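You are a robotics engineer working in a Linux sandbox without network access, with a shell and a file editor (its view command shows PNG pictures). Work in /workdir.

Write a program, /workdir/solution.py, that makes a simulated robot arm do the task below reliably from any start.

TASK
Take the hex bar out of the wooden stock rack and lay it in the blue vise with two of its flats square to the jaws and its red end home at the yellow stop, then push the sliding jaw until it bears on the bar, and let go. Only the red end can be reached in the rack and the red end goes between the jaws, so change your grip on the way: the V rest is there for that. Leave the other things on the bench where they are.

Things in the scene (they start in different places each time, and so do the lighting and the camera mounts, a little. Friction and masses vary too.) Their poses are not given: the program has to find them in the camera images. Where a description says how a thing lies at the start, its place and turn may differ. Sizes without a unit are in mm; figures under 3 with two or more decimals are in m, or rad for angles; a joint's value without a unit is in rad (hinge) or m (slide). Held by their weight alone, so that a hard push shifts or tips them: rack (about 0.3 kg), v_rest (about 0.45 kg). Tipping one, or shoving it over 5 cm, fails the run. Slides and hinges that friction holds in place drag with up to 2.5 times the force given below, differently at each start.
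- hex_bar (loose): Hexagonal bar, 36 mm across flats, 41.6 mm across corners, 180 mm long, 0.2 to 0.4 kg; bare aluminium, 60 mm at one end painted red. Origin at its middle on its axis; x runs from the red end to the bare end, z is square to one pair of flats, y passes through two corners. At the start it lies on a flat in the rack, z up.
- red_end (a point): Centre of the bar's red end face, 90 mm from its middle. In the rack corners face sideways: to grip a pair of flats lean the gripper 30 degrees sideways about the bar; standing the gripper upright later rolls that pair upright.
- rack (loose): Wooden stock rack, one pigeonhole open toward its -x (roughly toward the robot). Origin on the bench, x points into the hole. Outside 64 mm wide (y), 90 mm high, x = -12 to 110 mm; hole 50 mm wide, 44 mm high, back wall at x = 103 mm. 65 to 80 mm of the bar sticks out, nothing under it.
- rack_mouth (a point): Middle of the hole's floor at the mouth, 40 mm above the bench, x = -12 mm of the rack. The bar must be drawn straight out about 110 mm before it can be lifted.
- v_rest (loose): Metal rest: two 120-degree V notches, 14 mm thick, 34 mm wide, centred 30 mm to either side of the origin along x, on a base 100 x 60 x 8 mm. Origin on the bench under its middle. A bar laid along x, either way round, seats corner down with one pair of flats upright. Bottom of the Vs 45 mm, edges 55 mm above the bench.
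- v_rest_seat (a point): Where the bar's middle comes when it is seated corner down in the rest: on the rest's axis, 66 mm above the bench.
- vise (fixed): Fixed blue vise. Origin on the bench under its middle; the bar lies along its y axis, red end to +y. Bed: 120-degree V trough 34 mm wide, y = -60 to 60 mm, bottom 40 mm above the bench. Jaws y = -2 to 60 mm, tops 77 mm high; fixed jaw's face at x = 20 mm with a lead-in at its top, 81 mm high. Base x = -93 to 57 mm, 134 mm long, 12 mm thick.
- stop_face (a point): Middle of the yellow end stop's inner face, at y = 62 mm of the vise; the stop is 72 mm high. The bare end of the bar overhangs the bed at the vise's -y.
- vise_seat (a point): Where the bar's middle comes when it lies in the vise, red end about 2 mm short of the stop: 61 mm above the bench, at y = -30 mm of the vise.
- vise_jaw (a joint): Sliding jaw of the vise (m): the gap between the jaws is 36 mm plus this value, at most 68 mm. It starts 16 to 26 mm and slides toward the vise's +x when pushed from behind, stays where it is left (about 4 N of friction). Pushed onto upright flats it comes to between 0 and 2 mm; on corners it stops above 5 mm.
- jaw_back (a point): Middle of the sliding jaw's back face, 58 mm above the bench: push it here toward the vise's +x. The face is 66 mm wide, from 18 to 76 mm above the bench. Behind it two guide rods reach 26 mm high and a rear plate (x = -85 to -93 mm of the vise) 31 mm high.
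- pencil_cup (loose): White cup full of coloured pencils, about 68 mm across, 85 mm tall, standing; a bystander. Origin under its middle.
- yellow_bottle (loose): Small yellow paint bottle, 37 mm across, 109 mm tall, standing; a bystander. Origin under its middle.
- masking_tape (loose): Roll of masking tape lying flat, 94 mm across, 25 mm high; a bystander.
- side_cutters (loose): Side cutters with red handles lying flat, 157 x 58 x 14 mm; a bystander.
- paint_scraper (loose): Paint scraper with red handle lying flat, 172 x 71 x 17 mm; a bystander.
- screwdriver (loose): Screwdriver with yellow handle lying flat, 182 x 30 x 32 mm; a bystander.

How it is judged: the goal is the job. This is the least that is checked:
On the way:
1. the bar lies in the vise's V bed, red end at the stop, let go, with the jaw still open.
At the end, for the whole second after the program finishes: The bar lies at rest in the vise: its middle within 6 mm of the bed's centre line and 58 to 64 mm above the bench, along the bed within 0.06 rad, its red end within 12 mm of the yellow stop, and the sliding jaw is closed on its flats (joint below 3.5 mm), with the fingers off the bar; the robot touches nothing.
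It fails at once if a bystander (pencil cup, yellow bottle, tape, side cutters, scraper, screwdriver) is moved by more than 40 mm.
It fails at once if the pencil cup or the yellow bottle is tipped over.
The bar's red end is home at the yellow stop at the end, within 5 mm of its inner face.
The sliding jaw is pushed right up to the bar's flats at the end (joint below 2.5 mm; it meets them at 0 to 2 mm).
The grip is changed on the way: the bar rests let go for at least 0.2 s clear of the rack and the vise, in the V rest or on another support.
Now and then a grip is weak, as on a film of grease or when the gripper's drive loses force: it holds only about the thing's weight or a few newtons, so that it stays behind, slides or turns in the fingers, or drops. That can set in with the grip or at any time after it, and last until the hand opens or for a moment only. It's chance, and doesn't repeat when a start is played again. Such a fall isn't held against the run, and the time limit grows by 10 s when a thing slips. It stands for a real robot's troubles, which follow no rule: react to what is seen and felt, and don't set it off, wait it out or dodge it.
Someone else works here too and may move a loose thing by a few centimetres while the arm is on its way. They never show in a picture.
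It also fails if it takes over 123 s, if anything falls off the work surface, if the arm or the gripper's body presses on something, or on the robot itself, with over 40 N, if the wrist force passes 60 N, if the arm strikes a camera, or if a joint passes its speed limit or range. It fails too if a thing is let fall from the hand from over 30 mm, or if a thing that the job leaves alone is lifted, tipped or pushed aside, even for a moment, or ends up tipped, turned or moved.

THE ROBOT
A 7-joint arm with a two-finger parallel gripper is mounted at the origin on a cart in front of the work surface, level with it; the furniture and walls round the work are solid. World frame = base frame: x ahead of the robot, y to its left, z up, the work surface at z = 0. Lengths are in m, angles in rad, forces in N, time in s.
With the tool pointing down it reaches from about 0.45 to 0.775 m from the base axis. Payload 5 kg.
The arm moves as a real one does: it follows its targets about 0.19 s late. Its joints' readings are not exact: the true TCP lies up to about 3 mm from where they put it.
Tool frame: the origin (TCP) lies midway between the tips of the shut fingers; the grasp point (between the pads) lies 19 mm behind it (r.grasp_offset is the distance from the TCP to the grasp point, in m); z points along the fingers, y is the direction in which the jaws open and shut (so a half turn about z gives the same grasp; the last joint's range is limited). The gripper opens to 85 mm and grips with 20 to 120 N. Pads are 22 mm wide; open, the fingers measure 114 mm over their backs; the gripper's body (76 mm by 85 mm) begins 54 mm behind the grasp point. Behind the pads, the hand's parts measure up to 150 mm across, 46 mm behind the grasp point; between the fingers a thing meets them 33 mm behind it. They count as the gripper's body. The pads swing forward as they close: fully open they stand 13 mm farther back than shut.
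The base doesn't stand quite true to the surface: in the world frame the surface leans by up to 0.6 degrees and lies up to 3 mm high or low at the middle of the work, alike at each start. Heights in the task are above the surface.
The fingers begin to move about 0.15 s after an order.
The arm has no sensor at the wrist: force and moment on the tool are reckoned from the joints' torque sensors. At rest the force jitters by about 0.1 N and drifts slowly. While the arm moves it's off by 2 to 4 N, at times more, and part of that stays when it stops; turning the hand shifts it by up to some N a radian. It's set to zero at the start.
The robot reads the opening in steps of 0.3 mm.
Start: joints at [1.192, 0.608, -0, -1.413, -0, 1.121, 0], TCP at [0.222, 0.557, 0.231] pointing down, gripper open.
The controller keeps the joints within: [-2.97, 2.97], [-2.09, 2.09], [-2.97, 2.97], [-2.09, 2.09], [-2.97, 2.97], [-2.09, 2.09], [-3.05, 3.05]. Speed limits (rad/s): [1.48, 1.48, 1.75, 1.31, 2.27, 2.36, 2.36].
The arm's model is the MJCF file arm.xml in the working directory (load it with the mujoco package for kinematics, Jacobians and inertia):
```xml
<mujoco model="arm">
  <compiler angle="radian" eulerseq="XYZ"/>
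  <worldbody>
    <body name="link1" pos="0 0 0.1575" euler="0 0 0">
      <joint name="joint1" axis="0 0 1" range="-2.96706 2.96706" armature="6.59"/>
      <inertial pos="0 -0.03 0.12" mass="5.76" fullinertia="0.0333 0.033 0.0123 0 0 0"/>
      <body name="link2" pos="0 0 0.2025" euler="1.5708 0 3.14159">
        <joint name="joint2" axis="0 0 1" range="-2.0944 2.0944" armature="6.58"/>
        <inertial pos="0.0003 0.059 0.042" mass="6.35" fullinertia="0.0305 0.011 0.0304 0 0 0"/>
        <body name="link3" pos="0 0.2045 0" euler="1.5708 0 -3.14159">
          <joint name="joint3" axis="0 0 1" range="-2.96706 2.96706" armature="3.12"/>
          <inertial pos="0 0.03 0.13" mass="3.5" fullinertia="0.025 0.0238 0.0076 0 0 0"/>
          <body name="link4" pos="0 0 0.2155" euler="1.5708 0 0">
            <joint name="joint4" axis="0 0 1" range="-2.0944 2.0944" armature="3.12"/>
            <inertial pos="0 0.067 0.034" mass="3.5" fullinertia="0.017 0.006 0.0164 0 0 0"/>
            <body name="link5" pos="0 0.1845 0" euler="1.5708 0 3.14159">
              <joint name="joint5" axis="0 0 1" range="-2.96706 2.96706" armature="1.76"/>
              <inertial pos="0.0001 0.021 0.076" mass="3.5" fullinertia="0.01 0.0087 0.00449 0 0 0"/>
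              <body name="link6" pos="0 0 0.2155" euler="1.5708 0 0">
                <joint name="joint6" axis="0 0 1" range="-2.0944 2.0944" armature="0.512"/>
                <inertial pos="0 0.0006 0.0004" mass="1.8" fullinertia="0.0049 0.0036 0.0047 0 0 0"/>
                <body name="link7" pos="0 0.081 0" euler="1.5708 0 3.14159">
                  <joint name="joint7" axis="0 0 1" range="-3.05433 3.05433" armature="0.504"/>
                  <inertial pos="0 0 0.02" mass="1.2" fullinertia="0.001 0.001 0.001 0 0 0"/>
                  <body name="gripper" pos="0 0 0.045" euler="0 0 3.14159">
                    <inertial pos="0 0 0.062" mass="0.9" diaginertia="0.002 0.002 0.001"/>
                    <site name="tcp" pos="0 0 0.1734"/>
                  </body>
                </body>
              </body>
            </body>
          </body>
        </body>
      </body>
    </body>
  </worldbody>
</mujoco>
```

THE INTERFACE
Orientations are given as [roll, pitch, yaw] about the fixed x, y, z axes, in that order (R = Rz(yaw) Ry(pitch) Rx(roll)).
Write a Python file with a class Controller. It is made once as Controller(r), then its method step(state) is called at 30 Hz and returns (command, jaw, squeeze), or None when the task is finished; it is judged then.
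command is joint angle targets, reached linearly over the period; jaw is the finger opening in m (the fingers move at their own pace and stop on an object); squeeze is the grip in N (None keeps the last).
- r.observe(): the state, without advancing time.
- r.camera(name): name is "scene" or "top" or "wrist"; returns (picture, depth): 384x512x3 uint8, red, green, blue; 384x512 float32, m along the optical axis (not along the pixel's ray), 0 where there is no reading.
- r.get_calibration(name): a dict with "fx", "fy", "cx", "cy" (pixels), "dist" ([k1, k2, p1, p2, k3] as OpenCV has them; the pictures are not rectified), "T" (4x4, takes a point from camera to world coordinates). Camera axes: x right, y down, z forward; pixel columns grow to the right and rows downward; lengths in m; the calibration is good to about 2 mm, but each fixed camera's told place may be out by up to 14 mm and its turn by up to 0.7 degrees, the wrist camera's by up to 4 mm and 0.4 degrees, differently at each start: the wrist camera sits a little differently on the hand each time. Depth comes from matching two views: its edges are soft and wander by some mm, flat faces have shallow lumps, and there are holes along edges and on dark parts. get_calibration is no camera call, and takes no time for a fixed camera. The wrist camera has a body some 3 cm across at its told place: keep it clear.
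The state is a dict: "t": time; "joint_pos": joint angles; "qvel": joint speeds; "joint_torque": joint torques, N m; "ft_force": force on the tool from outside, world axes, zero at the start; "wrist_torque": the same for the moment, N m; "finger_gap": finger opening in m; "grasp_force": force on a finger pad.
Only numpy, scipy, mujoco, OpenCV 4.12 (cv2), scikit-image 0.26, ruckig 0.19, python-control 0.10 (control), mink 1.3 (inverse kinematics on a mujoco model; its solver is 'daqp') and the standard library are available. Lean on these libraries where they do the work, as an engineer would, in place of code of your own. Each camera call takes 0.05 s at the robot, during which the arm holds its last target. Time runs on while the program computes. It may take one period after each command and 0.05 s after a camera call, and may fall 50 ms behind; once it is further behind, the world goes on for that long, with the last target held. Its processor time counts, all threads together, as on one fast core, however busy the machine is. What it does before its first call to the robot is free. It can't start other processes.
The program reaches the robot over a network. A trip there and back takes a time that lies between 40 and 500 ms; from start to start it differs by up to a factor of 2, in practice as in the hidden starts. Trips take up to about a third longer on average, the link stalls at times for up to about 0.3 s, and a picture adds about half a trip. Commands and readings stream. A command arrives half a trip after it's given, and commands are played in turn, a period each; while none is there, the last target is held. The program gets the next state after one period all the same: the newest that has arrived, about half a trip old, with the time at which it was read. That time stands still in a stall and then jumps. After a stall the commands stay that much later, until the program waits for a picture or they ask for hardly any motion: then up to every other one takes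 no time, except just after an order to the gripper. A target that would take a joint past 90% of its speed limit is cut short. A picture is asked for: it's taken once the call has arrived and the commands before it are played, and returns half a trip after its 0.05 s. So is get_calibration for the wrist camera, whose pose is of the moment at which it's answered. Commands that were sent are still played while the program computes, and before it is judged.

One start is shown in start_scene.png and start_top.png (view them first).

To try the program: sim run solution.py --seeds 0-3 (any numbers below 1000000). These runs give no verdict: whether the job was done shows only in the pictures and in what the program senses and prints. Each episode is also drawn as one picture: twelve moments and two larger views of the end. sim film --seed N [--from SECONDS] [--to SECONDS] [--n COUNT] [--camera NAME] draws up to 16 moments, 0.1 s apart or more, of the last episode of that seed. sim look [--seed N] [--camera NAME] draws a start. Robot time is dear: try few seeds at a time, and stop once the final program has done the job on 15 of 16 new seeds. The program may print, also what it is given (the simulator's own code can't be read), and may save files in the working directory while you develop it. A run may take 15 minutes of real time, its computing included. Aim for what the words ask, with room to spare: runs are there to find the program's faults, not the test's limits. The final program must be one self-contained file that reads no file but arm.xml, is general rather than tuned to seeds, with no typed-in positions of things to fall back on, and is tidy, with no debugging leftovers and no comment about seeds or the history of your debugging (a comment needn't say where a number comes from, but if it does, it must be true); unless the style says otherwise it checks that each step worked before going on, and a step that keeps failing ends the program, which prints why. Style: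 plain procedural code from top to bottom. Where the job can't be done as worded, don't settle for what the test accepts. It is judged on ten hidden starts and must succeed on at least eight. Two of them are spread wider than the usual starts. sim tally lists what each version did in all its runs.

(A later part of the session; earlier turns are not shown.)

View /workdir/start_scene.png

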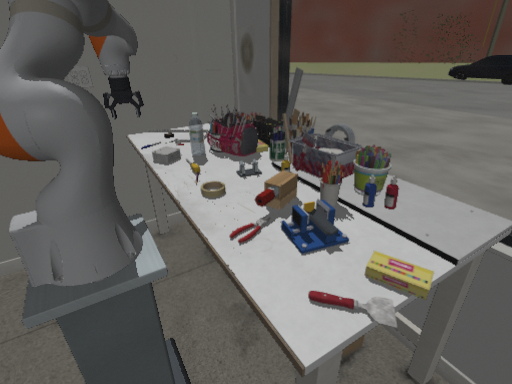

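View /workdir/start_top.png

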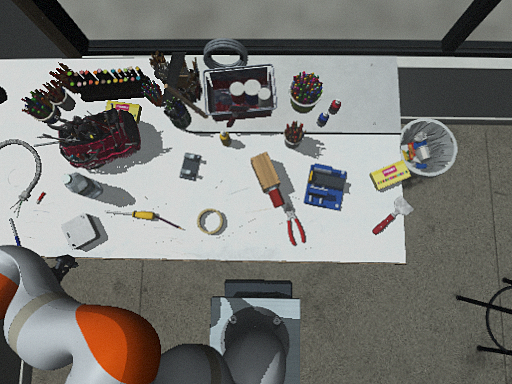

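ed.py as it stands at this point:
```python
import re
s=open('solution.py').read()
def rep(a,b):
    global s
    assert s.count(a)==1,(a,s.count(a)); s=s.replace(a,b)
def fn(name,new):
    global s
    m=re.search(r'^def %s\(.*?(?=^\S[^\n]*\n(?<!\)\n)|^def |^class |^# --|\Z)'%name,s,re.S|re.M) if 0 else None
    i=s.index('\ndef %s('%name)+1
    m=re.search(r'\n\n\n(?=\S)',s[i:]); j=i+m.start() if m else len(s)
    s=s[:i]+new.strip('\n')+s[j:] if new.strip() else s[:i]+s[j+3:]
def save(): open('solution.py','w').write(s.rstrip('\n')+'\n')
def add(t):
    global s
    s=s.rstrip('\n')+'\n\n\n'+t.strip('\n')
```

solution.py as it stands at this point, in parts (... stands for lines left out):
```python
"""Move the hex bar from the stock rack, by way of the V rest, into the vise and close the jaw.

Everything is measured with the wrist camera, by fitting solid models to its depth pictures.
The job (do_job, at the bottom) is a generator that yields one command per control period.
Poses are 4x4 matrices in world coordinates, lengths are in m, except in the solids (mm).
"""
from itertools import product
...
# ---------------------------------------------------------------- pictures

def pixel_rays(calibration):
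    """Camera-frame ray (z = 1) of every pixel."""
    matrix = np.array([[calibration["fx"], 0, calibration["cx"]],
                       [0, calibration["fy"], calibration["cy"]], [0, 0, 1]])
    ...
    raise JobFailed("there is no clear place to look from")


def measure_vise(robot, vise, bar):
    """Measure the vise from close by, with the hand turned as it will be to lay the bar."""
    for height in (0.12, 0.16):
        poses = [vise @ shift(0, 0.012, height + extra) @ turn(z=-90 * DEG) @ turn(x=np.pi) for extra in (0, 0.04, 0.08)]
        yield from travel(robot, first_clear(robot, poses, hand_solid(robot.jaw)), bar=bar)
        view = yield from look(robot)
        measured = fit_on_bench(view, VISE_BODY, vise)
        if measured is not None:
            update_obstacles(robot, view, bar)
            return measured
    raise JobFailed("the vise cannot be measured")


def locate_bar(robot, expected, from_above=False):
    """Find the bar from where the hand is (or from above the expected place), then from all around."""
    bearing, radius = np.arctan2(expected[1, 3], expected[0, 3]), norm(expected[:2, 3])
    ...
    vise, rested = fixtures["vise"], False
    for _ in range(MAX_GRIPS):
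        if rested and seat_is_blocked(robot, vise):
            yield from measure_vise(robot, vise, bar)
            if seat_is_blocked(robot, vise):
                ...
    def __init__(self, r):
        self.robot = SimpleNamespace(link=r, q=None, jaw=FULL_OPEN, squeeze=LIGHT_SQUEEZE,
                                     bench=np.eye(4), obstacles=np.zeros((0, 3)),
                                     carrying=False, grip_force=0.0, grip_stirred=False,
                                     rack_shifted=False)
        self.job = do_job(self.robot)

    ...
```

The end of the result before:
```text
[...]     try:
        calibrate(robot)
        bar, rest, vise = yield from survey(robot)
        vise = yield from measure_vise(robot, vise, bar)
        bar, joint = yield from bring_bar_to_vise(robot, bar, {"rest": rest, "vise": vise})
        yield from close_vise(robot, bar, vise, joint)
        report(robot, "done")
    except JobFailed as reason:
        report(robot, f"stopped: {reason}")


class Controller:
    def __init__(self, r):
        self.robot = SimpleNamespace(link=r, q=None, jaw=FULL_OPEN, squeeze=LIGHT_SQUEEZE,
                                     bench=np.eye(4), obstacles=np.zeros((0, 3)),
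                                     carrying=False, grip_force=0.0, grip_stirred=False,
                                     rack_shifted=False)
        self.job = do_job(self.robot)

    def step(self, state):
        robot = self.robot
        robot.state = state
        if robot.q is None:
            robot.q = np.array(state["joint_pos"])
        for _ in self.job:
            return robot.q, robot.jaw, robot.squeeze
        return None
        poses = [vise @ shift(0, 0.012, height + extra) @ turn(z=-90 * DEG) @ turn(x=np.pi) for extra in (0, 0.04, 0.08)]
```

```bash
cd /workdir; cat > e14.py <<'E'
from ed import *
fn('measure_vise','''
def measure_vise(robot, vise, bar):
    """Measure the vise from close by, with the hand turned as it will be to lay the bar."""
    for lowest in (0.12, 0.16):
        poses = [vise @ shift(0, 0.012, height) @ turn(z=-90 * DEG) @ turn(x=np.pi)
                 for height in (lowest, lowest + 0.04, lowest + 0.08)]
        yield from travel(robot, first_clear(robot, poses, hand_solid(robot.jaw)), bar=bar)
        view = yield from look(robot)
        measured = fit_on_bench(view, VISE_BODY, vise)
        if measured is not None:
            update_obstacles(robot, view, bar)
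            return measured
    raise JobFailed("the vise cannot be measured")
''')
rep("""                                     carrying=False, grip_force=0.0, grip_stirred=False,
                                     rack_shifted=False)""","""                                     carrying=False, grip_force=0.0, grip_stirred=False, rack_shifted=False)""")
rep("The job (do_job, at the bottom) is a generator that yields one command per control period.","The job (do_job, at the bottom) is a generator: it sets robot.q, robot.jaw and robot.squeeze and yields\nonce per control period.")
rep("Poses are 4x4 matrices in world coordinates, lengths are in m, except in the solids (mm).","Poses are 4x4 matrices in world coordinates (`held` is the bar in the tool frame). Lengths are in m,\nexcept in the boxes that solids are built from (mm).")
rep('''"""Camera-frame ray (z = 1) of every pixel."""''','''"""The camera matrix, and the camera-frame ray (z = 1) of every pixel."""''')
save()
E
python e14.py; sed -n 340,720p solution.py
```

```bash
cd /workdir; sed -n 720,1085p solution.py; (cat solution.py rec.txt; cat <<'E'
_sv=survey
def survey(robot):
    bar,rest,vise=yield from _sv(robot)
    out=[]
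    for p,c,r,d in ((bar,bar[:3,3],.1,np.array([.02,-.025,0])),(rest,rest[:3,3],.065,np.array([-.015,.032,0]))):
        m=norm(robot.obstacles[:,:2]-c[:2],axis=1)<r; robot.obstacles[m]+=d; out.append(shift(*d)@p@turn(z=.15))
    return out[0],out[1],vise
def pushing_tilt(v): return 18*DEG
E
) > dev.py; sim run dev.py --seeds 25-26
```

```text
        if len(near) < 40:
            return None
        parameters = least_squares(lambda p: offsets(p, near) / MM, parameters, loss="soft_l1",
                                   f_scale=gate / 5, x_scale="jac", ftol=1e-4, max_nfev=12).x
    return parameters


def compare_with_view(view, solid, pose, stride=2):
    """For the pixels that should show the solid: where they hit it, their depth excess, their redness."""
    camera = inv(pose) @ view.camera
    depth = view.depth[::stride, ::stride].ravel()
    directions = view.rays[::stride, ::stride].reshape(-1, 3) @ camera[:3, :3].T
    off_axis = norm(np.cross(directions, camera[:3, 3]), axis=1) / norm(directions, axis=1)
    pixels = np.flatnonzero((depth > 0) & (off_axis < 0.16))
    expected = cast_rays(solid, camera[:3, 3], directions[pixels])
    pixels, expected = pixels[np.isfinite(expected)], expected[np.isfinite(expected)]
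    hits = camera[:3, 3] + directions[pixels] * expected[:, None]
    return hits, depth[pixels] - expected, view.red[::stride, ::stride].ravel()[pixels]


def depth_tolerance(view, pose):
    return 0.002 + 0.008 * norm(pose[:3, 3] - view.camera[:3, 3])


def agreement(view, solid, pose):
    """Share of the solid's unhidden raised surface that the view confirms; 0 if little of it shows."""
    hits, excess, _ = compare_with_view(view, solid, pose)
    excess = excess[hits[:, 2] > 0.02]
    tolerance = depth_tolerance(view, pose)
    confirmed = np.sum(np.abs(excess) < tolerance)
    return confirmed / np.sum(excess > -tolerance) if confirmed > max(15, 0.25 * len(excess)) else 0.0


def fit_on_bench(view, solid, guess):
    """Pose of a solid standing on the bench near the guess, or None if the view does not bear it out."""
    local = inv(view.bench) @ guess
    start = view.bench @ shift(local[0, 3], local[1, 3]) @ turn(z=np.arctan2(local[1, 0], local[0, 0]))
    points = apply(inv(start), view.points)
    points = thin_out(points[norm(points[:, :2], axis=1) < 0.13], 12000)
    fit = fit_solid(lambda p, near: distance(solid, apply(turn(z=-p[2]) @ shift(-p[0], -p[1]), near)),
                    np.zeros(3), points, (10, 5, 2.5))
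    if fit is None:
        return None
    pose = start @ shift(fit[0], fit[1]) @ turn(z=fit[2])
    return pose if agreement(view, solid, pose) > 0.6 else None


def search_on_bench(view, solid, headings, centre=(0, 0), radius=REACH + 0.05):
    """Look for a solid within a circle by matching its top view against a height map."""
    cell, half = 0.004, 30
    corner = np.asarray(centre) - radius - half * cell
    corner[0] = max(corner[0], 0.2)
    shape = tuple(((np.asarray(centre) + radius - corner) / cell).astype(int) + half)
    points = apply(inv(view.bench), view.surface)
    index = np.round((points[:, :2] - corner) / cell).astype(int)
    inside = np.all((index >= 0) & (index < shape), axis=1)
    heights = np.full(shape, -1, np.float32)
    np.maximum.at(heights, tuple(index[inside].T), points[inside, 2].astype(np.float32))
    known = (heights > -1).astype(np.float32)
    heights = np.clip(heights, 0, 0.12)
    places = np.moveaxis(np.indices(np.array(shape) - 2 * half) + half, 0, 2) * cell + corner
    allowed = norm(places - centre, axis=2) < radius
    grid = np.c_[(np.indices((2 * half + 1,) * 2).reshape(2, -1).T - half) * cell, np.ones((2 * half + 1) ** 2)]

    misfits = []
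    for heading in headings:
        top = np.maximum(1 - cast_rays(solid, apply(turn(z=-heading), grid), np.array([0, 0, -1.0])), 0)
        top = top.reshape(2 * half + 1, -1).astype(np.float32)
        mask = cv2.dilate((top > 0).astype(np.float32), np.ones((5, 5), np.uint8))
        seen = cv2.matchTemplate(known, top ** 2, cv2.TM_CCORR)
        error = (cv2.matchTemplate(heights ** 2, mask, cv2.TM_CCORR) + seen
                 - 2 * cv2.matchTemplate(heights, top, cv2.TM_CCORR))
        misfits.append(np.where(allowed & (seen > 0.3 * np.sum(top ** 2)), error / (seen + 1e-9), np.inf))
    misfits = np.array(misfits)
    for _ in range(4):
        k, i, j = np.unravel_index(np.argmin(misfits), misfits.shape)
        if misfits[k, i, j] > 0.6:
            break
        pose = fit_on_bench(view, solid, view.bench @ shift(*places[i, j]) @ turn(z=headings[k]))
        if pose is not None:
            return pose
        misfits[:, norm(places - places[i, j], axis=2) < 0.03] = np.inf
    return None


def refind_on_bench(view, solid, last):
    """Pose of a loose thing that may have been moved since it was last seen, or None."""
    heading = np.arctan2(last[1, 0], last[0, 0])
    return search_on_bench(view, solid, heading + np.arange(-30, 31, 10) * DEG, last[:2, 3], 0.08)


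def align_with_stop(view, vise):
    """Slide the vise's pose along its bed until the far top edge of the yellow stop is where it is seen."""
    camera = inv(vise) @ view.camera
    directions = view.rays[view.yellow] @ camera[:3, :3].T
    hits = camera[:3, 3] + directions * (STOP_TOP - camera[2, 3]) / directions[:, 2:]
    hits = hits[(np.abs(hits[:, 0]) < 0.012) & (np.abs(hits[:, 1] - STOP_BACK) < 0.006)]
    if len(hits) < 40:
        return vise
    edge = np.mean(np.sort(hits[:, 1])[-25:]) + 0.001      # the last yellow pixels lie just inside the edge
    return vise @ shift(y=edge - STOP_BACK)


def measure_jaw(view, vise):
    """Joint value of the sliding jaw, from the back edge of its top."""
    hits, excess, _ = compare_with_view(view, JAW_PATH, vise, stride=1)
    tolerance = depth_tolerance(view, vise)
    top, past = hits[np.abs(excess) < tolerance, 0], hits[excess > tolerance, 0]
    edges = JAW_BACK - np.arange(-0.004, 0.036, 0.0002)
    score = [np.sum((top > edge) & (top < edge + 0.012)) + np.sum((past < edge) & (past > edge - 0.012))
             for edge in edges]
    if len(top) < 100:
        raise JobFailed("the sliding jaw cannot be seen")
    return JAW_BACK - edges[np.argmax(score)]


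def fit_prism(points, guess, gates):
    """Pose near the guess of an endless hexagonal bar through the points, or None."""
    points = apply(inv(guess), points)
    points = points[(np.abs(points[:, 0]) < HALF_BAR - 0.004) & (norm(points[:, 1:], axis=1) < 0.04)]
    fit = fit_solid(lambda p, near: distance(PRISM, apply(inv(shift(0, *p[:2]) @ turn(*p[2:])), near)),
                    np.zeros(5), points, gates)
    return None if fit is None else guess @ shift(0, *fit[:2]) @ turn(*fit[2:])


def place_along_axis(view, prism):
    """Slide the bar along a fitted prism to where its ends and its paint explain the picture best.

    Gives the pose and a score for it, or (None, 0) if the picture does not bear the bar out.
    """
    hits, excess, red = compare_with_view(view, PRISM, prism, stride=1)
    tolerance = depth_tolerance(view, prism)
    on_bar, seen_past = np.abs(excess) < tolerance, excess > 2 * tolerance
    slides = np.arange(-0.08, 0.08, 0.00025)

    def count(pixels, start, end):
        along = np.sort(hits[pixels, 0])
        return np.searchsorted(along, slides + end) - np.searchsorted(along, slides + start)

    paint = RED_LENGTH - HALF_BAR
    confirmed = count(on_bar & red, -HALF_BAR, paint) + count(on_bar & ~red, paint, HALF_BAR)
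    refuted = count(on_bar | seen_past, -HALF_BAR, HALF_BAR) - confirmed
    best = np.argmax(confirmed - refuted)
    bar = prism @ shift(slides[best])

    pixel_size = norm(bar[:3, 3] - view.camera[:3, 3]) * (view.rays[0, 1, 0] - view.rays[0, 0, 0])
    seen = hits[on_bar & (np.abs(hits[:, 0] - slides[best]) < HALF_BAR)]
    per_flat = np.sort(np.bincount(np.argmax(seen @ PRISM[0][:, :3].T, axis=1), minlength=6))
    if (confirmed[best] * pixel_size ** 2 < 0.0007 or refuted[best] > 0.25 * confirmed[best]
            or per_flat[-1] > 0.85 * len(seen) or norm(bar[:2, 3]) > REACH + 0.035
            or apply(inv(view.bench) @ bar, BAR_EDGES)[:, 2].min() < -0.004):
        return None, 0
    return bar, confirmed[best] - refuted[best]


def best_bar(view, prisms):
    fits = [place_along_axis(view, prism) for prism in prisms if prism is not None]
    return max(fits, key=lambda fit: fit[1], default=(None, 0))[0]


def fit_bar(view, guess):
    """Pose of the bar near the guess, or None.

    If enough paint shows, the fit starts on that alone, so that the rack's walls cannot draw it aside.
    """
    red = apply(inv(guess), view.red_points)
    along = red[(np.abs(red[:, 0]) < HALF_BAR) & (norm(red[:, 1:], axis=1) < 0.03), 0]
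    if len(along) > 40 and np.std(along) > 0.008:
        paint = fit_prism(view.red_points, guess, (10, 4))
        return None if paint is None else best_bar(view, [fit_prism(view.points, paint, (4, 3, 2))])
    return best_bar(view, [fit_prism(view.points, guess, (7, 4, 2))])


def search_bar(view):
    """Look for the bar in any attitude, starting from the patches of red that stand off the bench."""
    red = view.red_points[apply(inv(view.bench), view.red_points)[:, 2] > 0.019]
    red = thin_out(red[norm(red[:, :2], axis=1) < REACH + 0.07], 4000)
    attitudes = np.array([turn(z=heading * DEG) @ turn(y=slope * DEG)
                          for heading in range(0, 180, 6) for slope in range(-84, 91, 6)])
    for _ in range(4):
        if len(red) < 40:
            break
        seed = red[np.argmax(cKDTree(red).query_ball_point(red, 0.02, return_length=True))]
        inside = norm(red - seed, axis=1) < 0.055
        patch, red = thin_out(red[inside], 600), red[~inside]
        if len(patch) < 40:
            break

        # The bar's axis is square to the normals of all its flats.
        groups = patch[cKDTree(patch).query(patch, k=12)[1]]
        normals = np.linalg.svd(groups - groups.mean(1, keepdims=True), full_matrices=False)[2][:, 2]
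        attitude = attitudes[np.argmin(np.minimum(np.abs(normals @ attitudes[:, :3, 0].T), 0.4).sum(0))]
        sight = patch.mean(0) - view.camera[:3, 3]
        centre = patch.mean(0) + 0.015 * sight / norm(sight)
        paints = [fit_prism(patch, shift(*centre) @ attitude @ turn(x=roll), (12, 6, 3)) for roll in (0, 30 * DEG)]
        guesses = [paint @ turn(z=way) @ shift(HALF_BAR - RED_LENGTH / 2)
                   for paint in paints if paint is not None for way in (0, np.pi)]
        pose = best_bar(view, [fit_prism(view.points, guess, (4, 3, 2)) for guess in guesses])
        if pose is not None and np.mean(np.abs(distance(BAR, apply(inv(pose), patch))) < 0.003) > 0.7:
            return pose
    return None


def find_bar(view, guess):
    """Pose of the bar, tried first where it is expected; None if the view does not show it."""
    pose = fit_bar(view, guess)
    return search_bar(view) if pose is None else pose


def swung(held, angle):
    """The held bar's pose after it has turned about the pads, its end on the camera's side going down."""
    return shift(*PADS) @ turn(y=-angle) @ shift(*-PADS) @ held


def fit_hanging_bar(view, held):
    """Pose of a bar that has swung down about the pads, from the paint between the fingers; or None."""
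    pixels = view.red & (view.depth > 0)
    paint = apply(inv(view.tool) @ view.camera, view.rays[pixels] * view.depth[pixels, None])
    paint = thin_out(paint[(norm(paint - PADS, axis=1) < 0.075) & (np.abs(paint[:, 1]) < 0.02)], 600)

    def pose(p):
        return shift(p[0], 0, p[1]) @ swung(held, p[2])

    def offsets(p, points):
        return distance(PAINTED_PART, apply(inv(pose(p)), points))

    fits = [fit_solid(offsets, (0, 0, angle * DEG), paint, (15, 6, 3)) for angle in range(-60, 121, 20)]
    shares = [0 if fit is None else np.mean(np.abs(offsets(fit, paint)) < 0.0015) for fit in fits]
    return view.tool @ pose(fits[np.argmax(shares)]) if max(shares) > 0.7 else None


def find_held_bar(view, held):
    """Pose of the bar in the fingers, which may have slid or swung since it was last seen; or None."""
    for angle in (0, 10, -10, 20, -20, 30, -30, 40, -40):
        guess = swung(held, angle * DEG)
        bar = fit_bar(view, view.tool @ guess) if abs(guess[2, 0]) < 0.8 else None
        if bar is not None:
            return bar
    return fit_hanging_bar(view, held)


def leave_out_bar(view, bar):
    view.points = view.points[distance(BAR, apply(inv(bar), view.points)) > 0.004]
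    view.surface = view.surface[distance(BAR, apply(inv(bar), view.surface)) > 0.004]


def level_direction(direction):
    return np.array([*direction[:2], 0]) / norm(direction[:2])


def rack_roof(robot, bar):
    """Points of the rack's top near the line of the bar, and their places along and across that line."""
    ahead = level_direction(bar[:3, 0])
    roof = robot.obstacles[np.abs(apply(inv(robot.bench), robot.obstacles)[:, 2] - RACK_TOP) < 0.006]
    along, across = np.array([ahead, np.cross([0, 0, 1], ahead)]) @ (roof - bar[:3, 3]).T
    near = (along > -HALF_BAR) & (along < HALF_BAR + 0.04) & (np.abs(across) < 0.045)
    return roof[near], along[near], across[near]


def rack_mouth(robot, bar):
    """Where along the bar the rack's roof begins, or None if its bare end is not under the roof."""
    _, along, across = rack_roof(robot, bar)
    along = along[np.abs(across) < 0.02]
    tail_height = apply(bar, BAR_ENDS[1])[2]
    if len(along) < 40 or not 0.045 < tail_height < 0.08:
        return None
    return np.percentile(along, 1) - 0.002


def vise_errors(bar, vise):
    """Sideways offset, excess height, gap to the stop, misalignment and roll of the bar in the vise."""
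    local = inv(vise) @ bar
    side, _, height = local[:3, 3] - VISE_SEAT
    gap = STOP_FACE - apply(local, BAR_ENDS[0])[1]
    roll = np.arctan2(local[2, 1], local[2, 2]) % (60 * DEG) - 30 * DEG
    return side, height, gap, np.arccos(np.clip(-local[1, 0], -1, 1)), roll


def lies_home(bar, vise):
    side, height, gap, misalignment, roll = vise_errors(bar, vise)
    return (abs(side) < 0.004 and abs(height) < 0.003 and gap < 0.004
            and misalignment < 0.04 and abs(roll) < 12 * DEG)


# ---------------------------------------------------------------- planning

def clearance(obstacles, poses, solid):
    """Least distance, up to 3 cm, from the obstacles to the hand or the bar as it takes the poses."""
    least = 0.03
    for pose in poses:
        x, y, z = local = pose[:3, :3].T @ obstacles.T - (pose[:3, 3] @ pose[:3, :3])[:, None]
        near = (np.abs(x) < 0.2) & (np.abs(y) < 0.12) & (z < 0.2)
        least = distance(solid, local[:, near].T).min(initial=least)
    return least


def hand_fits(robot, poses, gap, margin):
    """Whether the hand can take the poses without touching the bench or a thing on it."""
    corners = hand_corners(gap)
    return (min(apply(inv(robot.bench) @ pose, corners)[:, 2].min() for pose in poses) > 0.003
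            and clearance(robot.obstacles, poses, hand_solid(gap, margin)) > 0)


def lean(tool):
    return np.arccos(np.clip(-tool[2, 2], -1, 1))


def twist(tool):
    """Angle between the camera's side of the hand and the direction away from the robot."""
    return np.arccos(np.clip(level_direction(tool[:3, 0]) @ level_direction(tool[:3, 3]), -1, 1))


def seats(target, fixture, held):
    """Poses in which the bar can lie in the "rest" or the "vise", each with a cost."""
    rolls = [turn(x=roll * DEG) for roll in range(30, 360, 60)]
    if target == "vise":
        return [(0, fixture @ shift(*VISE_SEAT) @ turn(z=-90 * DEG) @ roll) for roll in rolls]
    options = []
    for offset, way in product((0, -0.008, 0.008, -0.014, 0.014), (0, np.pi)):
        seat = shift(offset, 0, REST_SEAT) @ turn(z=way)
        pads = apply(seat @ inv(held), PADS)[0]
        beside_notch = abs(abs(pads) - 0.030) < 0.021
        options += [(10 * abs(offset) + 0.3 * beside_notch, fixture @ seat @ roll) for roll in rolls]
    return options


def plan_release(robot, target, fixture, held, margins=MARGINS):
    """Best tool pose that seats the bar, which is held at this pose in the tool frame; or None."""
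    options = [(cost, seat @ inv(held)) for cost, seat in seats(target, fixture, held)]
    options = [(cost + 3 * lean(tool) + 0.5 * twist(tool), tool) for cost, tool in options if lean(tool) < MAX_LEAN]
    options.sort(key=lambda option: option[0])
    for margin, (_, tool) in product(margins, options):
        if (hand_fits(robot, [tool], 0.040, margin) and hand_fits(robot, [tool], RELEASE_OPEN, margin)
                and can_pass([shift(z=0.06) @ tool, tool])):
            return tool
    return None


def grip_options(bar, places, depth, first_roll):
    """Tool poses that grip the bar's FLATS or CORNERS at one of the places along it, best first."""
    options = []
    for roll, way in product(range(first_roll, 360, 60), (0, np.pi)):
        square = bar @ turn(x=roll * DEG) @ turn(z=way)
        if lean(square) > 65 * DEG:
            continue
        for (rank, place), pitch in product(enumerate(places), (0, -7, 7, -14, 14, -21, 21)):
            tool = shift(*(place * bar[:3, 0])) @ square @ turn(y=pitch * DEG) @ shift(z=depth)
            if lean(tool) < MAX_LEAN:
                cost = 0.15 * rank + 0.03 * abs(pitch) + lean(tool) + 0.5 * twist(tool)
                options.append((cost, tool))
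    return [tool for _, tool in sorted(options, key=lambda option: option[0])]


def drawn_out(grip, bar, length):
    """Tool pose once the bar has been eased off the hole's floor and drawn back by the length."""
    return shift(*(-length * level_direction(bar[:3, 0]))) @ shift(z=EASE) @ grip


def plan_rack_shift(robot, bar, vise):
    """Least sideways shift that takes the rack out of the room the bar needs in the vise; mostly none."""
    roof = rack_roof(robot, bar)[0]
    aside = np.cross([0, 0, 1], level_direction(bar[:3, 0]))
    aside *= np.sign(aside @ (bar[:3, 3] - vise[:3, 3]))
    room = [box(-22, 22, -125, 0, 0, 200)]
    for length in np.arange(0, 0.031, 0.003):
        if np.sum(distance(room, apply(inv(vise), roof + length * aside)) < 0) == 0:
            break
    return length * aside


def seat_is_blocked(robot, vise):
    """Whether something stands where the bar's bare end has to overhang the vise."""
    return np.sum(distance([box(-15, 15, -117, -70, 50, 92)], apply(inv(vise), robot.obstacles)) < 0) > 6


def plan_sidestep(robot, vise, release, held):
    """Offset at which the bar comes down into the open vise with most room, up to what is enough."""
    def room(sidestep):
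        poses = [shift(*sidestep) @ shift(z=height) @ release @ held for height in (0.015, 0.03, 0.045)]
        return min(clearance(robot.obstacles, poses, BAR), 0.003)
    return max((vise[:3, :3] @ [x, y, 0] for x in (-0.003, -0.006, -0.009) for y in (-0.003, -0.001)), key=room)
```

```text
    return max((vise[:3, :3] @ [x, y, 0] for x in (-0.003, -0.006, -0.009) for y in (-0.003, -0.001)), key=room)


def plan_grip(robot, bar, mouth, target, fixture, options, margins=MARGINS):
    """First of the grips with which the bar can be taken and laid on the target, or None."""
    for margin, grip in product(margins, options):
        stages = [grip @ shift(z=-STAND_OFF), grip]
        if mouth is not None:
            stages.append(drawn_out(grip, bar, HALF_BAR - mouth + DRAW_EXTRA))
        lifted = shift(z=LIFT) @ stages[-1]
        if (all(map(wrist_within_reach, stages + [lifted]))
                and hand_fits(robot, [grip], GRIP_OPEN, margin)
                and hand_fits(robot, line(stages[0], grip, 0.02), GRIP_OPEN, margin)
                and hand_fits(robot, line(grip, stages[-1], 0.02), 0.04, margin)
                and can_pass(stages + [lifted])
                and plan_release(robot, target, fixture, inv(grip) @ bar, [margin]) is not None):
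            return grip
    return None


def plan_next_step(robot, bar, fixtures, rested):
    """Where the bar goes next, "rest" or "vise", and the grip for that; None, None if there is none."""
    mouth = rack_mouth(robot, bar)
    if mouth is not None:
        first = min(mouth - 0.028, -0.045)
        places = [place for place in first - np.arange(4) * 0.006 if place > 0.012 - HALF_BAR]
        choices = [("rest", places, 0.013, FLATS), ("rest", places, 0.011, CORNERS)]
    else:
        places = (0.0, 0.012, -0.012, 0.024, -0.024, 0.05, -0.05, 0.07, -0.07)
        choices = [("rest", places, 0.011, FLATS), ("rest", places, 0.011, CORNERS)]
        if apply(inv(robot.bench), bar[:3, 3])[2] < 0.03:
            choices.pop(0)      # the lower flats of a bar on the bench are out of reach
        elif rested:
            choices.insert(0, ("vise", (0.0, 0.008, 0.016, 0.03, 0.05), 0.010, FLATS))
    for target, places, depth, sides in choices:
        options = grip_options(bar, places, depth, sides)
        grip = plan_grip(robot, bar, mouth, target, fixtures[target], options)
        if grip is not None:
            return target, grip
    return None, None


def is_off_centre(held):
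    return norm(held[:3, 3] - PADS) > 0.02


def carried_solid(held):
    """The hand and the held bar, with the room the bar would sweep by sagging if it is held off centre."""
    sags = range(0, 91, 15) if is_off_centre(held) else (0,)
    return hand_solid(0.04) + [moved(BAR, swung(held, np.sign(held[0, 3]) * sag * DEG))[0] for sag in sags]


def rest_viewpoints(robot, rest, release, held):
    """Tool poses near the release from which neither the bar nor the fingers hide the V rest.

    They are high enough for a bar that has swung down in the fingers to hang clear of the bench.
    """
    notches = apply(rest, np.array(list(product((-0.037, 0.037), (-0.019, 0.019), [0.05]))))
    in_the_way = hand_solid(0.04)[:4] + moved(BAR, held)
    across, lens = level_direction(release[:3, 1]), robot.mount[:3, 3]
    offsets = product(np.arange(0.06, 0.25, 0.02), np.arange(-0.14, 0.141, 0.01))
    lowest = norm(BAR_ENDS - apply(inv(held), PADS), axis=1).max() + 0.025 if is_off_centre(held) else 0
    for height, side in sorted(offsets, key=lambda offset: offset[0] + abs(offset[1])):
        pose = shift(*(side * across)) @ shift(z=height) @ release
        seen = apply(inv(pose @ robot.mount), notches)
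        if (apply(pose, PADS)[2] > lowest and np.all(np.abs(seen[:, :2] / seen[:, 2:]) < (0.8, 0.62))
                and np.all(cast_rays(in_the_way, lens, apply(inv(pose), notches) - lens) > 1)):
            yield pose


# ---------------------------------------------------------------- moving

def check_grip(robot):
    """Notice by the fingers' readings whether a carried bar has stirred or gone."""
    if robot.carrying:
        if robot.state["finger_gap"] < 0.015:
            raise BarLost
        robot.grip_stirred |= abs(robot.state["grasp_force"] - robot.grip_force) > 1.5


def hold(robot, seconds):
    for _ in range(round(seconds / PERIOD)):
        check_grip(robot)
        yield


def settle(robot):
    """Wait until the readings show the arm at its target."""
    yield from hold(robot, 0.4)
    for _ in range(60):
        if np.abs(robot.state["joint_pos"] - robot.q).max() < 0.003:
            break
        yield from hold(robot, PERIOD)


def follow(robot, path, speed, guard=None):
    """Run along a joint path from rest to rest; False if the force changed by more than the guard."""
    curve = CubicSpline(np.linspace(0, 1, len(path)), path)
    rates = np.abs(curve(np.linspace(0, 1, 30), 1)).max(0) + 1e-6
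    length = norm(np.diff([tool_pose(q)[:3, 3] for q in path], axis=0), axis=1).sum() + 1e-6
    limits = InputParameter(1)
    limits.current_position, limits.target_position = [0.0], [1.0]
    limits.max_velocity = [min(np.min(JOINT_SPEED / rates), speed / length)]
    limits.max_acceleration = [min(np.min(3 * JOINT_SPEED / rates), 1.0 / length)]
    limits.max_jerk = [8 * limits.max_acceleration[0]]
    timing = Trajectory(1)
    Ruckig(1).calculate(limits, timing)
    unloaded = robot.state["ft_force"]
    for time in np.arange(PERIOD, timing.duration + PERIOD, PERIOD):
        check_grip(robot)
        if guard is not None and norm(robot.state["ft_force"] - unloaded) > guard:
            robot.q = robot.state["joint_pos"]
            return False
        robot.q = curve(timing.at_time(min(time, timing.duration))[0][0])
        yield
    return True


def move_straight(robot, goal, speed=0.2, guard=None):
    path = solve_line(robot.q, goal)
    if path is None:
        raise JobFailed("a straight move leaves the arm's reach")
    return (yield from follow(robot, path, speed, guard))


def routes(start, goal):
    """Ways between two tool poses: direct, then by corners that lie nearer to the robot."""
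    def drawn_in(pose, radius):
        return shift(*(min(radius - norm(pose[:2, 3]), 0) * level_direction(pose[:3, 3]))) @ pose
    yield [goal]
    if norm(start[:2, 3] - goal[:2, 3]) > 0.1:
        inner = min(norm(start[:2, 3]), norm(goal[:2, 3]))
        for radius in [inner] + [radius for radius in (0.53, 0.46) if radius < inner - 0.03]:
            yield [drawn_in(start, radius), drawn_in(goal, radius), goal]


def plan_travel(q, goal, solid, obstacles):
    """Joint paths that rise, cross over and come down to the goal, as low as the things on the way allow."""
    start = tool_pose(q)
    needed = np.clip(clearance(obstacles, [start, goal], solid) - 0.002, 0.003, 0.02)
    for height in min(start[2, 3], goal[2, 3]) + np.arange(0, 0.3, 0.02):
        over_start, over_goal = (shift(z=max(height - pose[2, 3], 0)) @ pose for pose in (start, goal))
        if clearance(obstacles, [over_start, over_goal], solid) < needed:
            continue
        rise = solve_line(q, over_start)
        for route in routes(over_start, over_goal) if rise is not None else ():
            corners = [rise[-1]] + [solve_joints(pose) for pose in route]
            if any(corner is None for corner in corners):
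                continue
            legs = [np.linspace(a, b, int(np.abs(b - a).max() / 0.04) + 3) for a, b in zip(corners, corners[1:])]
            if all(clearance(obstacles, [tool_pose(via)], solid) >= needed for via in np.vstack(legs)):
                descent = solve_line(corners[-1], goal)
                if descent is not None:
                    return [rise, *legs, descent]
    raise JobFailed("there is no clear way to the next place")


def travel(robot, goal, solid=None, bar=None):
    """Take the solid (else the empty hand) to the goal, keeping clear of the bar if it lies at a pose."""
    obstacles = robot.obstacles if bar is None else np.vstack([robot.obstacles, apply(bar, BAR_EDGES)])
    for path in plan_travel(robot.q, goal, solid or hand_solid(robot.jaw), obstacles):
        if np.abs(path[-1] - path[0]).max() > 0.001:
            yield from follow(robot, path, 0.35 if robot.carrying else 0.5)


def creep(robot, direction, reach, force, unloaded, lead=0.0006):
    """Feel forward until the force against the tool is reached; False if it never is.

    The arm is stiff and its readings are late, so it goes no farther than the lead in one delay.
    """
    start, covered, last_time = tool_pose(robot.q), 0.0, None
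    while covered < reach + lead:
        if (unloaded - robot.state["ft_force"]) @ direction > force:
            return True
        if robot.state["t"] != last_time:
            last_time = robot.state["t"]
            covered += lead * PERIOD / robot.delay
            q = solve_joints(shift(*(covered * direction)) @ start, robot.q)
            if q is None:
                break
            robot.q = q
        yield
    return False


def move_fingers(robot, gap):
    """Order a finger gap and wait until the fingers have reached it or stopped on something."""
    robot.jaw = gap
    yield from hold(robot, robot.delay)
    last_gap, since = robot.state["finger_gap"], robot.state["t"]
    for _ in range(90):
        now = robot.state
        if abs(now["finger_gap"] - last_gap) > 0.0005:
            last_gap, since = now["finger_gap"], now["t"]
        stopped = now["t"] - since > (0.15 if now["grasp_force"] > 10 and gap == 0 else 0.7)
        if stopped or abs(now["finger_gap"] - gap) < 0.002:
            break
        yield


def look(robot):
    yield from settle(robot)
    picture, depth = robot.link.camera("wrist")
    robot.state = robot.link.observe()
    return make_view(robot, picture, depth, tool_pose(robot.q), robot.state["finger_gap"])


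# ---------------------------------------------------------------- the steps of the job

def report(robot, text):
    print(f"{robot.state['t']:5.1f} s  {text}")


def calibrate(robot):
    """Time the link, find where the wrist camera really sits on the hand, and begin the obstacle map."""
    began = robot.link.observe()["t"]
    calibration = robot.link.get_calibration("wrist")
    picture, depth = robot.link.camera("wrist")
    trip = (robot.link.observe()["t"] - began) / 2
    robot.delay = 0.2 + 1.2 * trip
    robot.matrix, robot.rays = pixel_rays(calibration)
    tool = tool_pose(robot.q)
    robot.mount = correct_mount(inv(tool) @ calibration["T"], robot.rays, depth)
    update_obstacles(robot, make_view(robot, picture, depth, tool, FULL_OPEN), None)


def overview_pose(bearing, radius, height):
    """Tool pose in which the camera looks about straight down."""
    return turn(z=bearing) @ shift(radius, 0, height) @ turn(y=-15 * DEG) @ turn(x=np.pi)


def survey(robot):
    """Find the rack, the V rest and the vise, and map what stands around them."""
    wanted = {"rack": RACK, "V rest": REST, "vise": VISE}
    found, bar = {}, None
    for bearing, radius, height in OVERVIEWS:
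        far_out = any(np.arctan2(pose[1, 3], pose[0, 3]) * np.sign(bearing) > 27 * DEG for pose in found.values())
        if len(found) == len(wanted) and not far_out:
            continue
        yield from travel(robot, overview_pose(bearing, radius, height))
        view = yield from look(robot)
        for name, solid in wanted.items():
            pose = None if name in found else search_on_bench(view, solid, np.arange(-90, 91, 10) * DEG)
            if pose is not None:
                found[name] = pose
        if "rack" in found:
            guess = found["rack"] @ shift(*RACK_SEAT) if bar is None else bar
            bar = fit_bar(view, guess)
            bar = guess if bar is None else bar
        update_obstacles(robot, view, bar)
    if len(found) < len(wanted):
        raise JobFailed("not found: " + ", ".join(wanted.keys() - found.keys()))
    return bar, found["V rest"], found["vise"]


def first_clear(robot, poses, solid):
    """The first of the tool poses that is within reach and has room around it."""
    for pose in poses:
        if clearance(robot.obstacles, [pose], solid) > 0.012 and solve_joints(pose) is not None:
            return pose
    raise JobFailed("there is no clear place to look from")


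def measure_vise(robot, vise, bar):
    """Measure the vise from close by, with the hand turned as it will be to lay the bar."""
    for lowest in (0.12, 0.16):
        poses = [vise @ shift(0, 0.012, height) @ turn(z=-90 * DEG) @ turn(x=np.pi)
                 for height in (lowest, lowest + 0.04, lowest + 0.08)]
        yield from travel(robot, first_clear(robot, poses, hand_solid(robot.jaw)), bar=bar)
        view = yield from look(robot)
        measured = fit_on_bench(view, VISE_BODY, vise)
        if measured is not None:
            update_obstacles(robot, view, bar)
            return measured
    raise JobFailed("the vise cannot be measured")


def locate_bar(robot, expected, from_above=False):
    """Find the bar from where the hand is (or from above the expected place), then from all around."""
    bearing, radius = np.arctan2(expected[1, 3], expected[0, 3]), norm(expected[:2, 3])
    places = [(bearing, np.clip(radius - 0.04, 0.47, 0.66), 0.25)] + OVERVIEWS
    for place in places if from_above else [None] + places:
        if place is not None:
            yield from travel(robot, overview_pose(*place))
        view = yield from look(robot)
        bar = find_bar(view, expected)
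        update_obstacles(robot, view, bar)
        if bar is not None:
            return bar, view
    raise JobFailed("the bar is nowhere to be seen")


def look_at_grip(robot, held):
    """The held bar's pose in the tool frame as it is now seen, and the view without the bar."""
    for _ in range(3):
        view = yield from look(robot)
        check_grip(robot)
        robot.grip_force, robot.grip_stirred = robot.state["grasp_force"], False
        bar = find_held_bar(view, held)
        if bar is not None:
            update_obstacles(robot, view, bar)
            leave_out_bar(view, bar)
            return inv(view.tool) @ bar, view
    raise JobFailed("the bar in the fingers cannot be seen")


def let_go(robot):
    """Open the fingers and back the hand away."""
    robot.carrying = False
    yield from move_fingers(robot, RELEASE_OPEN)
    yield from move_straight(robot, tool_pose(robot.q) @ shift(z=-0.045))
    robot.jaw = GRIP_OPEN


def take_hold(robot, grip, squeeze):
    """Go in and close the fingers; False, with the hand drawn back, if that does not give a grip."""
    yield from move_straight(robot, grip @ shift(z=-0.04))
    if (yield from move_straight(robot, grip, 0.08, BUMP)):
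        yield from hold(robot, 0.15)
        robot.squeeze = squeeze
        yield from move_fingers(robot, 0.0)
        if 0.032 < robot.state["finger_gap"] < 0.045:
            robot.carrying = True
            return True
    yield from let_go(robot)
    return False


def shift_rack(robot, grip, bar, aside):
    """Slide the rack sideways by means of the bar in its hole."""
    report(robot, f"the rack stands where the bar has to lie: moving it {norm(aside) / MM:.0f} mm")
    robot.rack_shifted = True
    eased = drawn_out(grip, bar, 0)
    yield from move_straight(robot, shift(*(aside + HOLE_PLAY * aside / norm(aside))) @ eased, 0.03, BUMP)
    yield from move_straight(robot, shift(*aside) @ eased, 0.03)


def draw_from_rack(robot, grip, bar, mouth, vise):
    """Draw the bar out; False, with the bar pushed back, if the grip proves poor while the rack is still under it."""
    held, inside = inv(grip) @ bar, HALF_BAR - mouth
    yield from move_straight(robot, drawn_out(grip, bar, 0), 0.03)
    yield from settle(robot)
    aside = plan_rack_shift(robot, bar, vise)
    if aside.any() and inside > 0.09 and not robot.rack_shifted:
        yield from shift_rack(robot, grip, bar, aside)
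        grip, bar = shift(*aside) @ grip, shift(*aside) @ bar
    if inside > 0.08:
        free = yield from move_straight(robot, drawn_out(grip, bar, inside - 0.035), 0.1, BUMP)
        seen, view = yield from look_at_grip(robot, held)
        slid = abs(seen[0, 3] - held[0, 3]) > 0.004
        sags = (inv(view.bench) @ view.tool @ seen)[2, 0] < -1.1 * DEG
        if not free or slid or sags or robot.state["grasp_force"] < 0.7 * robot.squeeze:
            drawn = (bar[:3, 3] - (view.tool @ seen)[:3, 3]) @ bar[:3, 0]
            back = shift(*(max(drawn - 0.003, 0) * level_direction(bar[:3, 0]))) @ view.tool
            yield from move_straight(robot, back, 0.08, BUMP)
            yield from move_straight(robot, shift(z=0.001 - EASE) @ tool_pose(robot.q), 0.03)
            return False
    yield from move_straight(robot, drawn_out(grip, bar, inside + DRAW_EXTRA), 0.1)
    return True


def lower_onto_seat(robot, release, held, sidestep=np.zeros(3), to_stop=None):
    """Lower the bar until its seat bears it, feeling for the stop first if a direction to it is given.

    Gives whether the bar is seated (if not, it is raised again) and its pose in the tool frame.
    """
seed 25: ran (94.19 s, 4.62 s of it while the program computed)
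  peaks (forces smoothed over 0.04 s; joint_speed as a share of its limit): {'wrist_N': 21.77, 'joint_speed': 0.7}
  printed:
    /workdir/d/r_032.pkl
     14.3 s  the bar does not lie as expected: planning anew
     16.6 s  taking the bar to the rest
     21.8 s     held [45.8, 0.0, -13.0, 150.0, 0.0, 0.0] -> [46.1, -0.5, -9.4, 150.3, -0.9, -0.1] gap 35.5 F 21
     23.3 s  the bar is loose in the fingers: gripping it anew
     26.0 s  taking the bar to the rest
     31.2 s     held [47.6, 0.0, -13.0, 150.0, 0.0, 0.0] -> [47.6, -0.5, -10.3, 150.1, -1.5, -0.1] gap 34.2 F 104
     32.8 s  the bar is loose in the fingers: gripping it anew
     35.5 s  taking the bar to the rest
     40.7 s     held [45.0, -0.0, -13.0, 150.0, 0.0, 0.0] -> [45.0, -0.2, -12.4, 150.3, 0.1, 0.1] gap 34.2 F 100
     46.4 s     held [45.0, -0.0, -13.0, 150.0, 0.0, 0.0] -> [45.0, -0.3, -12.4, 150.2, 0.2, 0.1] gap 34.2 F 100
     46.4 s  the V rest has been moved
     50.3 s     held [45.0, -0.3, -12.4, 150.2, 0.2, 0.1] -> [45.0, -0.3, -12.4, 150.1, 0.1, 0.1] gap 34.2 F 100
     60.7 s  taking the bar to the vise
     66.7 s     held [-0.0, 0.0, -10.0, 150.0, 0.0, 0.0] -> [-0.0, -0.4, -7.2, 150.4, 0.1, -0.1] gap 34.5 F 68
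              home [-0.7 -0.4  0.5  0.4  0.2]
     92.4 s  jaw at -0.8 mm, red end 0.5 mm from the stop
              home [ 1.2  0.8  0.5  0.5 -0.3]
     92.4 s  done
    delay 0.65
seed 26: ran (83.73 s, 3.77 s of it while the program computed)
  peaks (forces smoothed over 0.04 s; joint_speed as a share of its limit): {'wrist_N': 21.96, 'joint_speed': 0.69}
  printed:
    /workdir/d/r_031.pkl
     12.9 s  the bar does not lie as expected: planning anew
     15.4 s  taking the bar to the rest
     20.6 s     held [45.0, -0.0, -13.0, 150.0, 0.0, 0.0] -> [45.0, -0.2, -10.7, 150.4, -1.5, 0.3] gap 34.2 F 103
     22.0 s  the bar is loose in the fingers: gripping it anew
     24.8 s  taking the bar to the rest
     29.7 s     held [45.0, 0.0, -13.0, 150.0, 0.0, 0.0] -> [45.3, -0.1, -9.9, 150.1, -0.1, 0.3] gap 34.2 F 102
     35.8 s     held [45.0, 0.0, -13.0, 150.0, 0.0, 0.0] -> [45.3, -0.2, -9.9, 150.2, -0.1, 0.3] gap 34.2 F 102
     35.8 s  the V rest has been moved
     40.4 s     held [45.3, -0.2, -9.9, 150.2, -0.1, 0.3] -> [45.3, -0.1, -9.8, 150.2, -0.1, 0.3] gap 34.2 F 102
     49.6 s  taking the bar to the vise
     57.3 s     held [0.0, 0.0, -10.0, 150.0, 0.0, 0.0] -> [0.0, -0.4, -9.8, 150.4, 0.0, 0.1] gap 34.8 F 60
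              home [-0.8 -0.   0.4  0.2 -0.3]
     82.2 s  jaw at -0.4 mm, red end 0.6 mm from the stop
              home [ 1.1  1.1  0.6  0.2 -0.5]
     82.2 s  done
    delay 0.65
seed 25 drawn, picture: /workdir/pics/film_35_25.png
seed 26 drawn, picture: /workdir/pics/film_35_26.png
2 run
```

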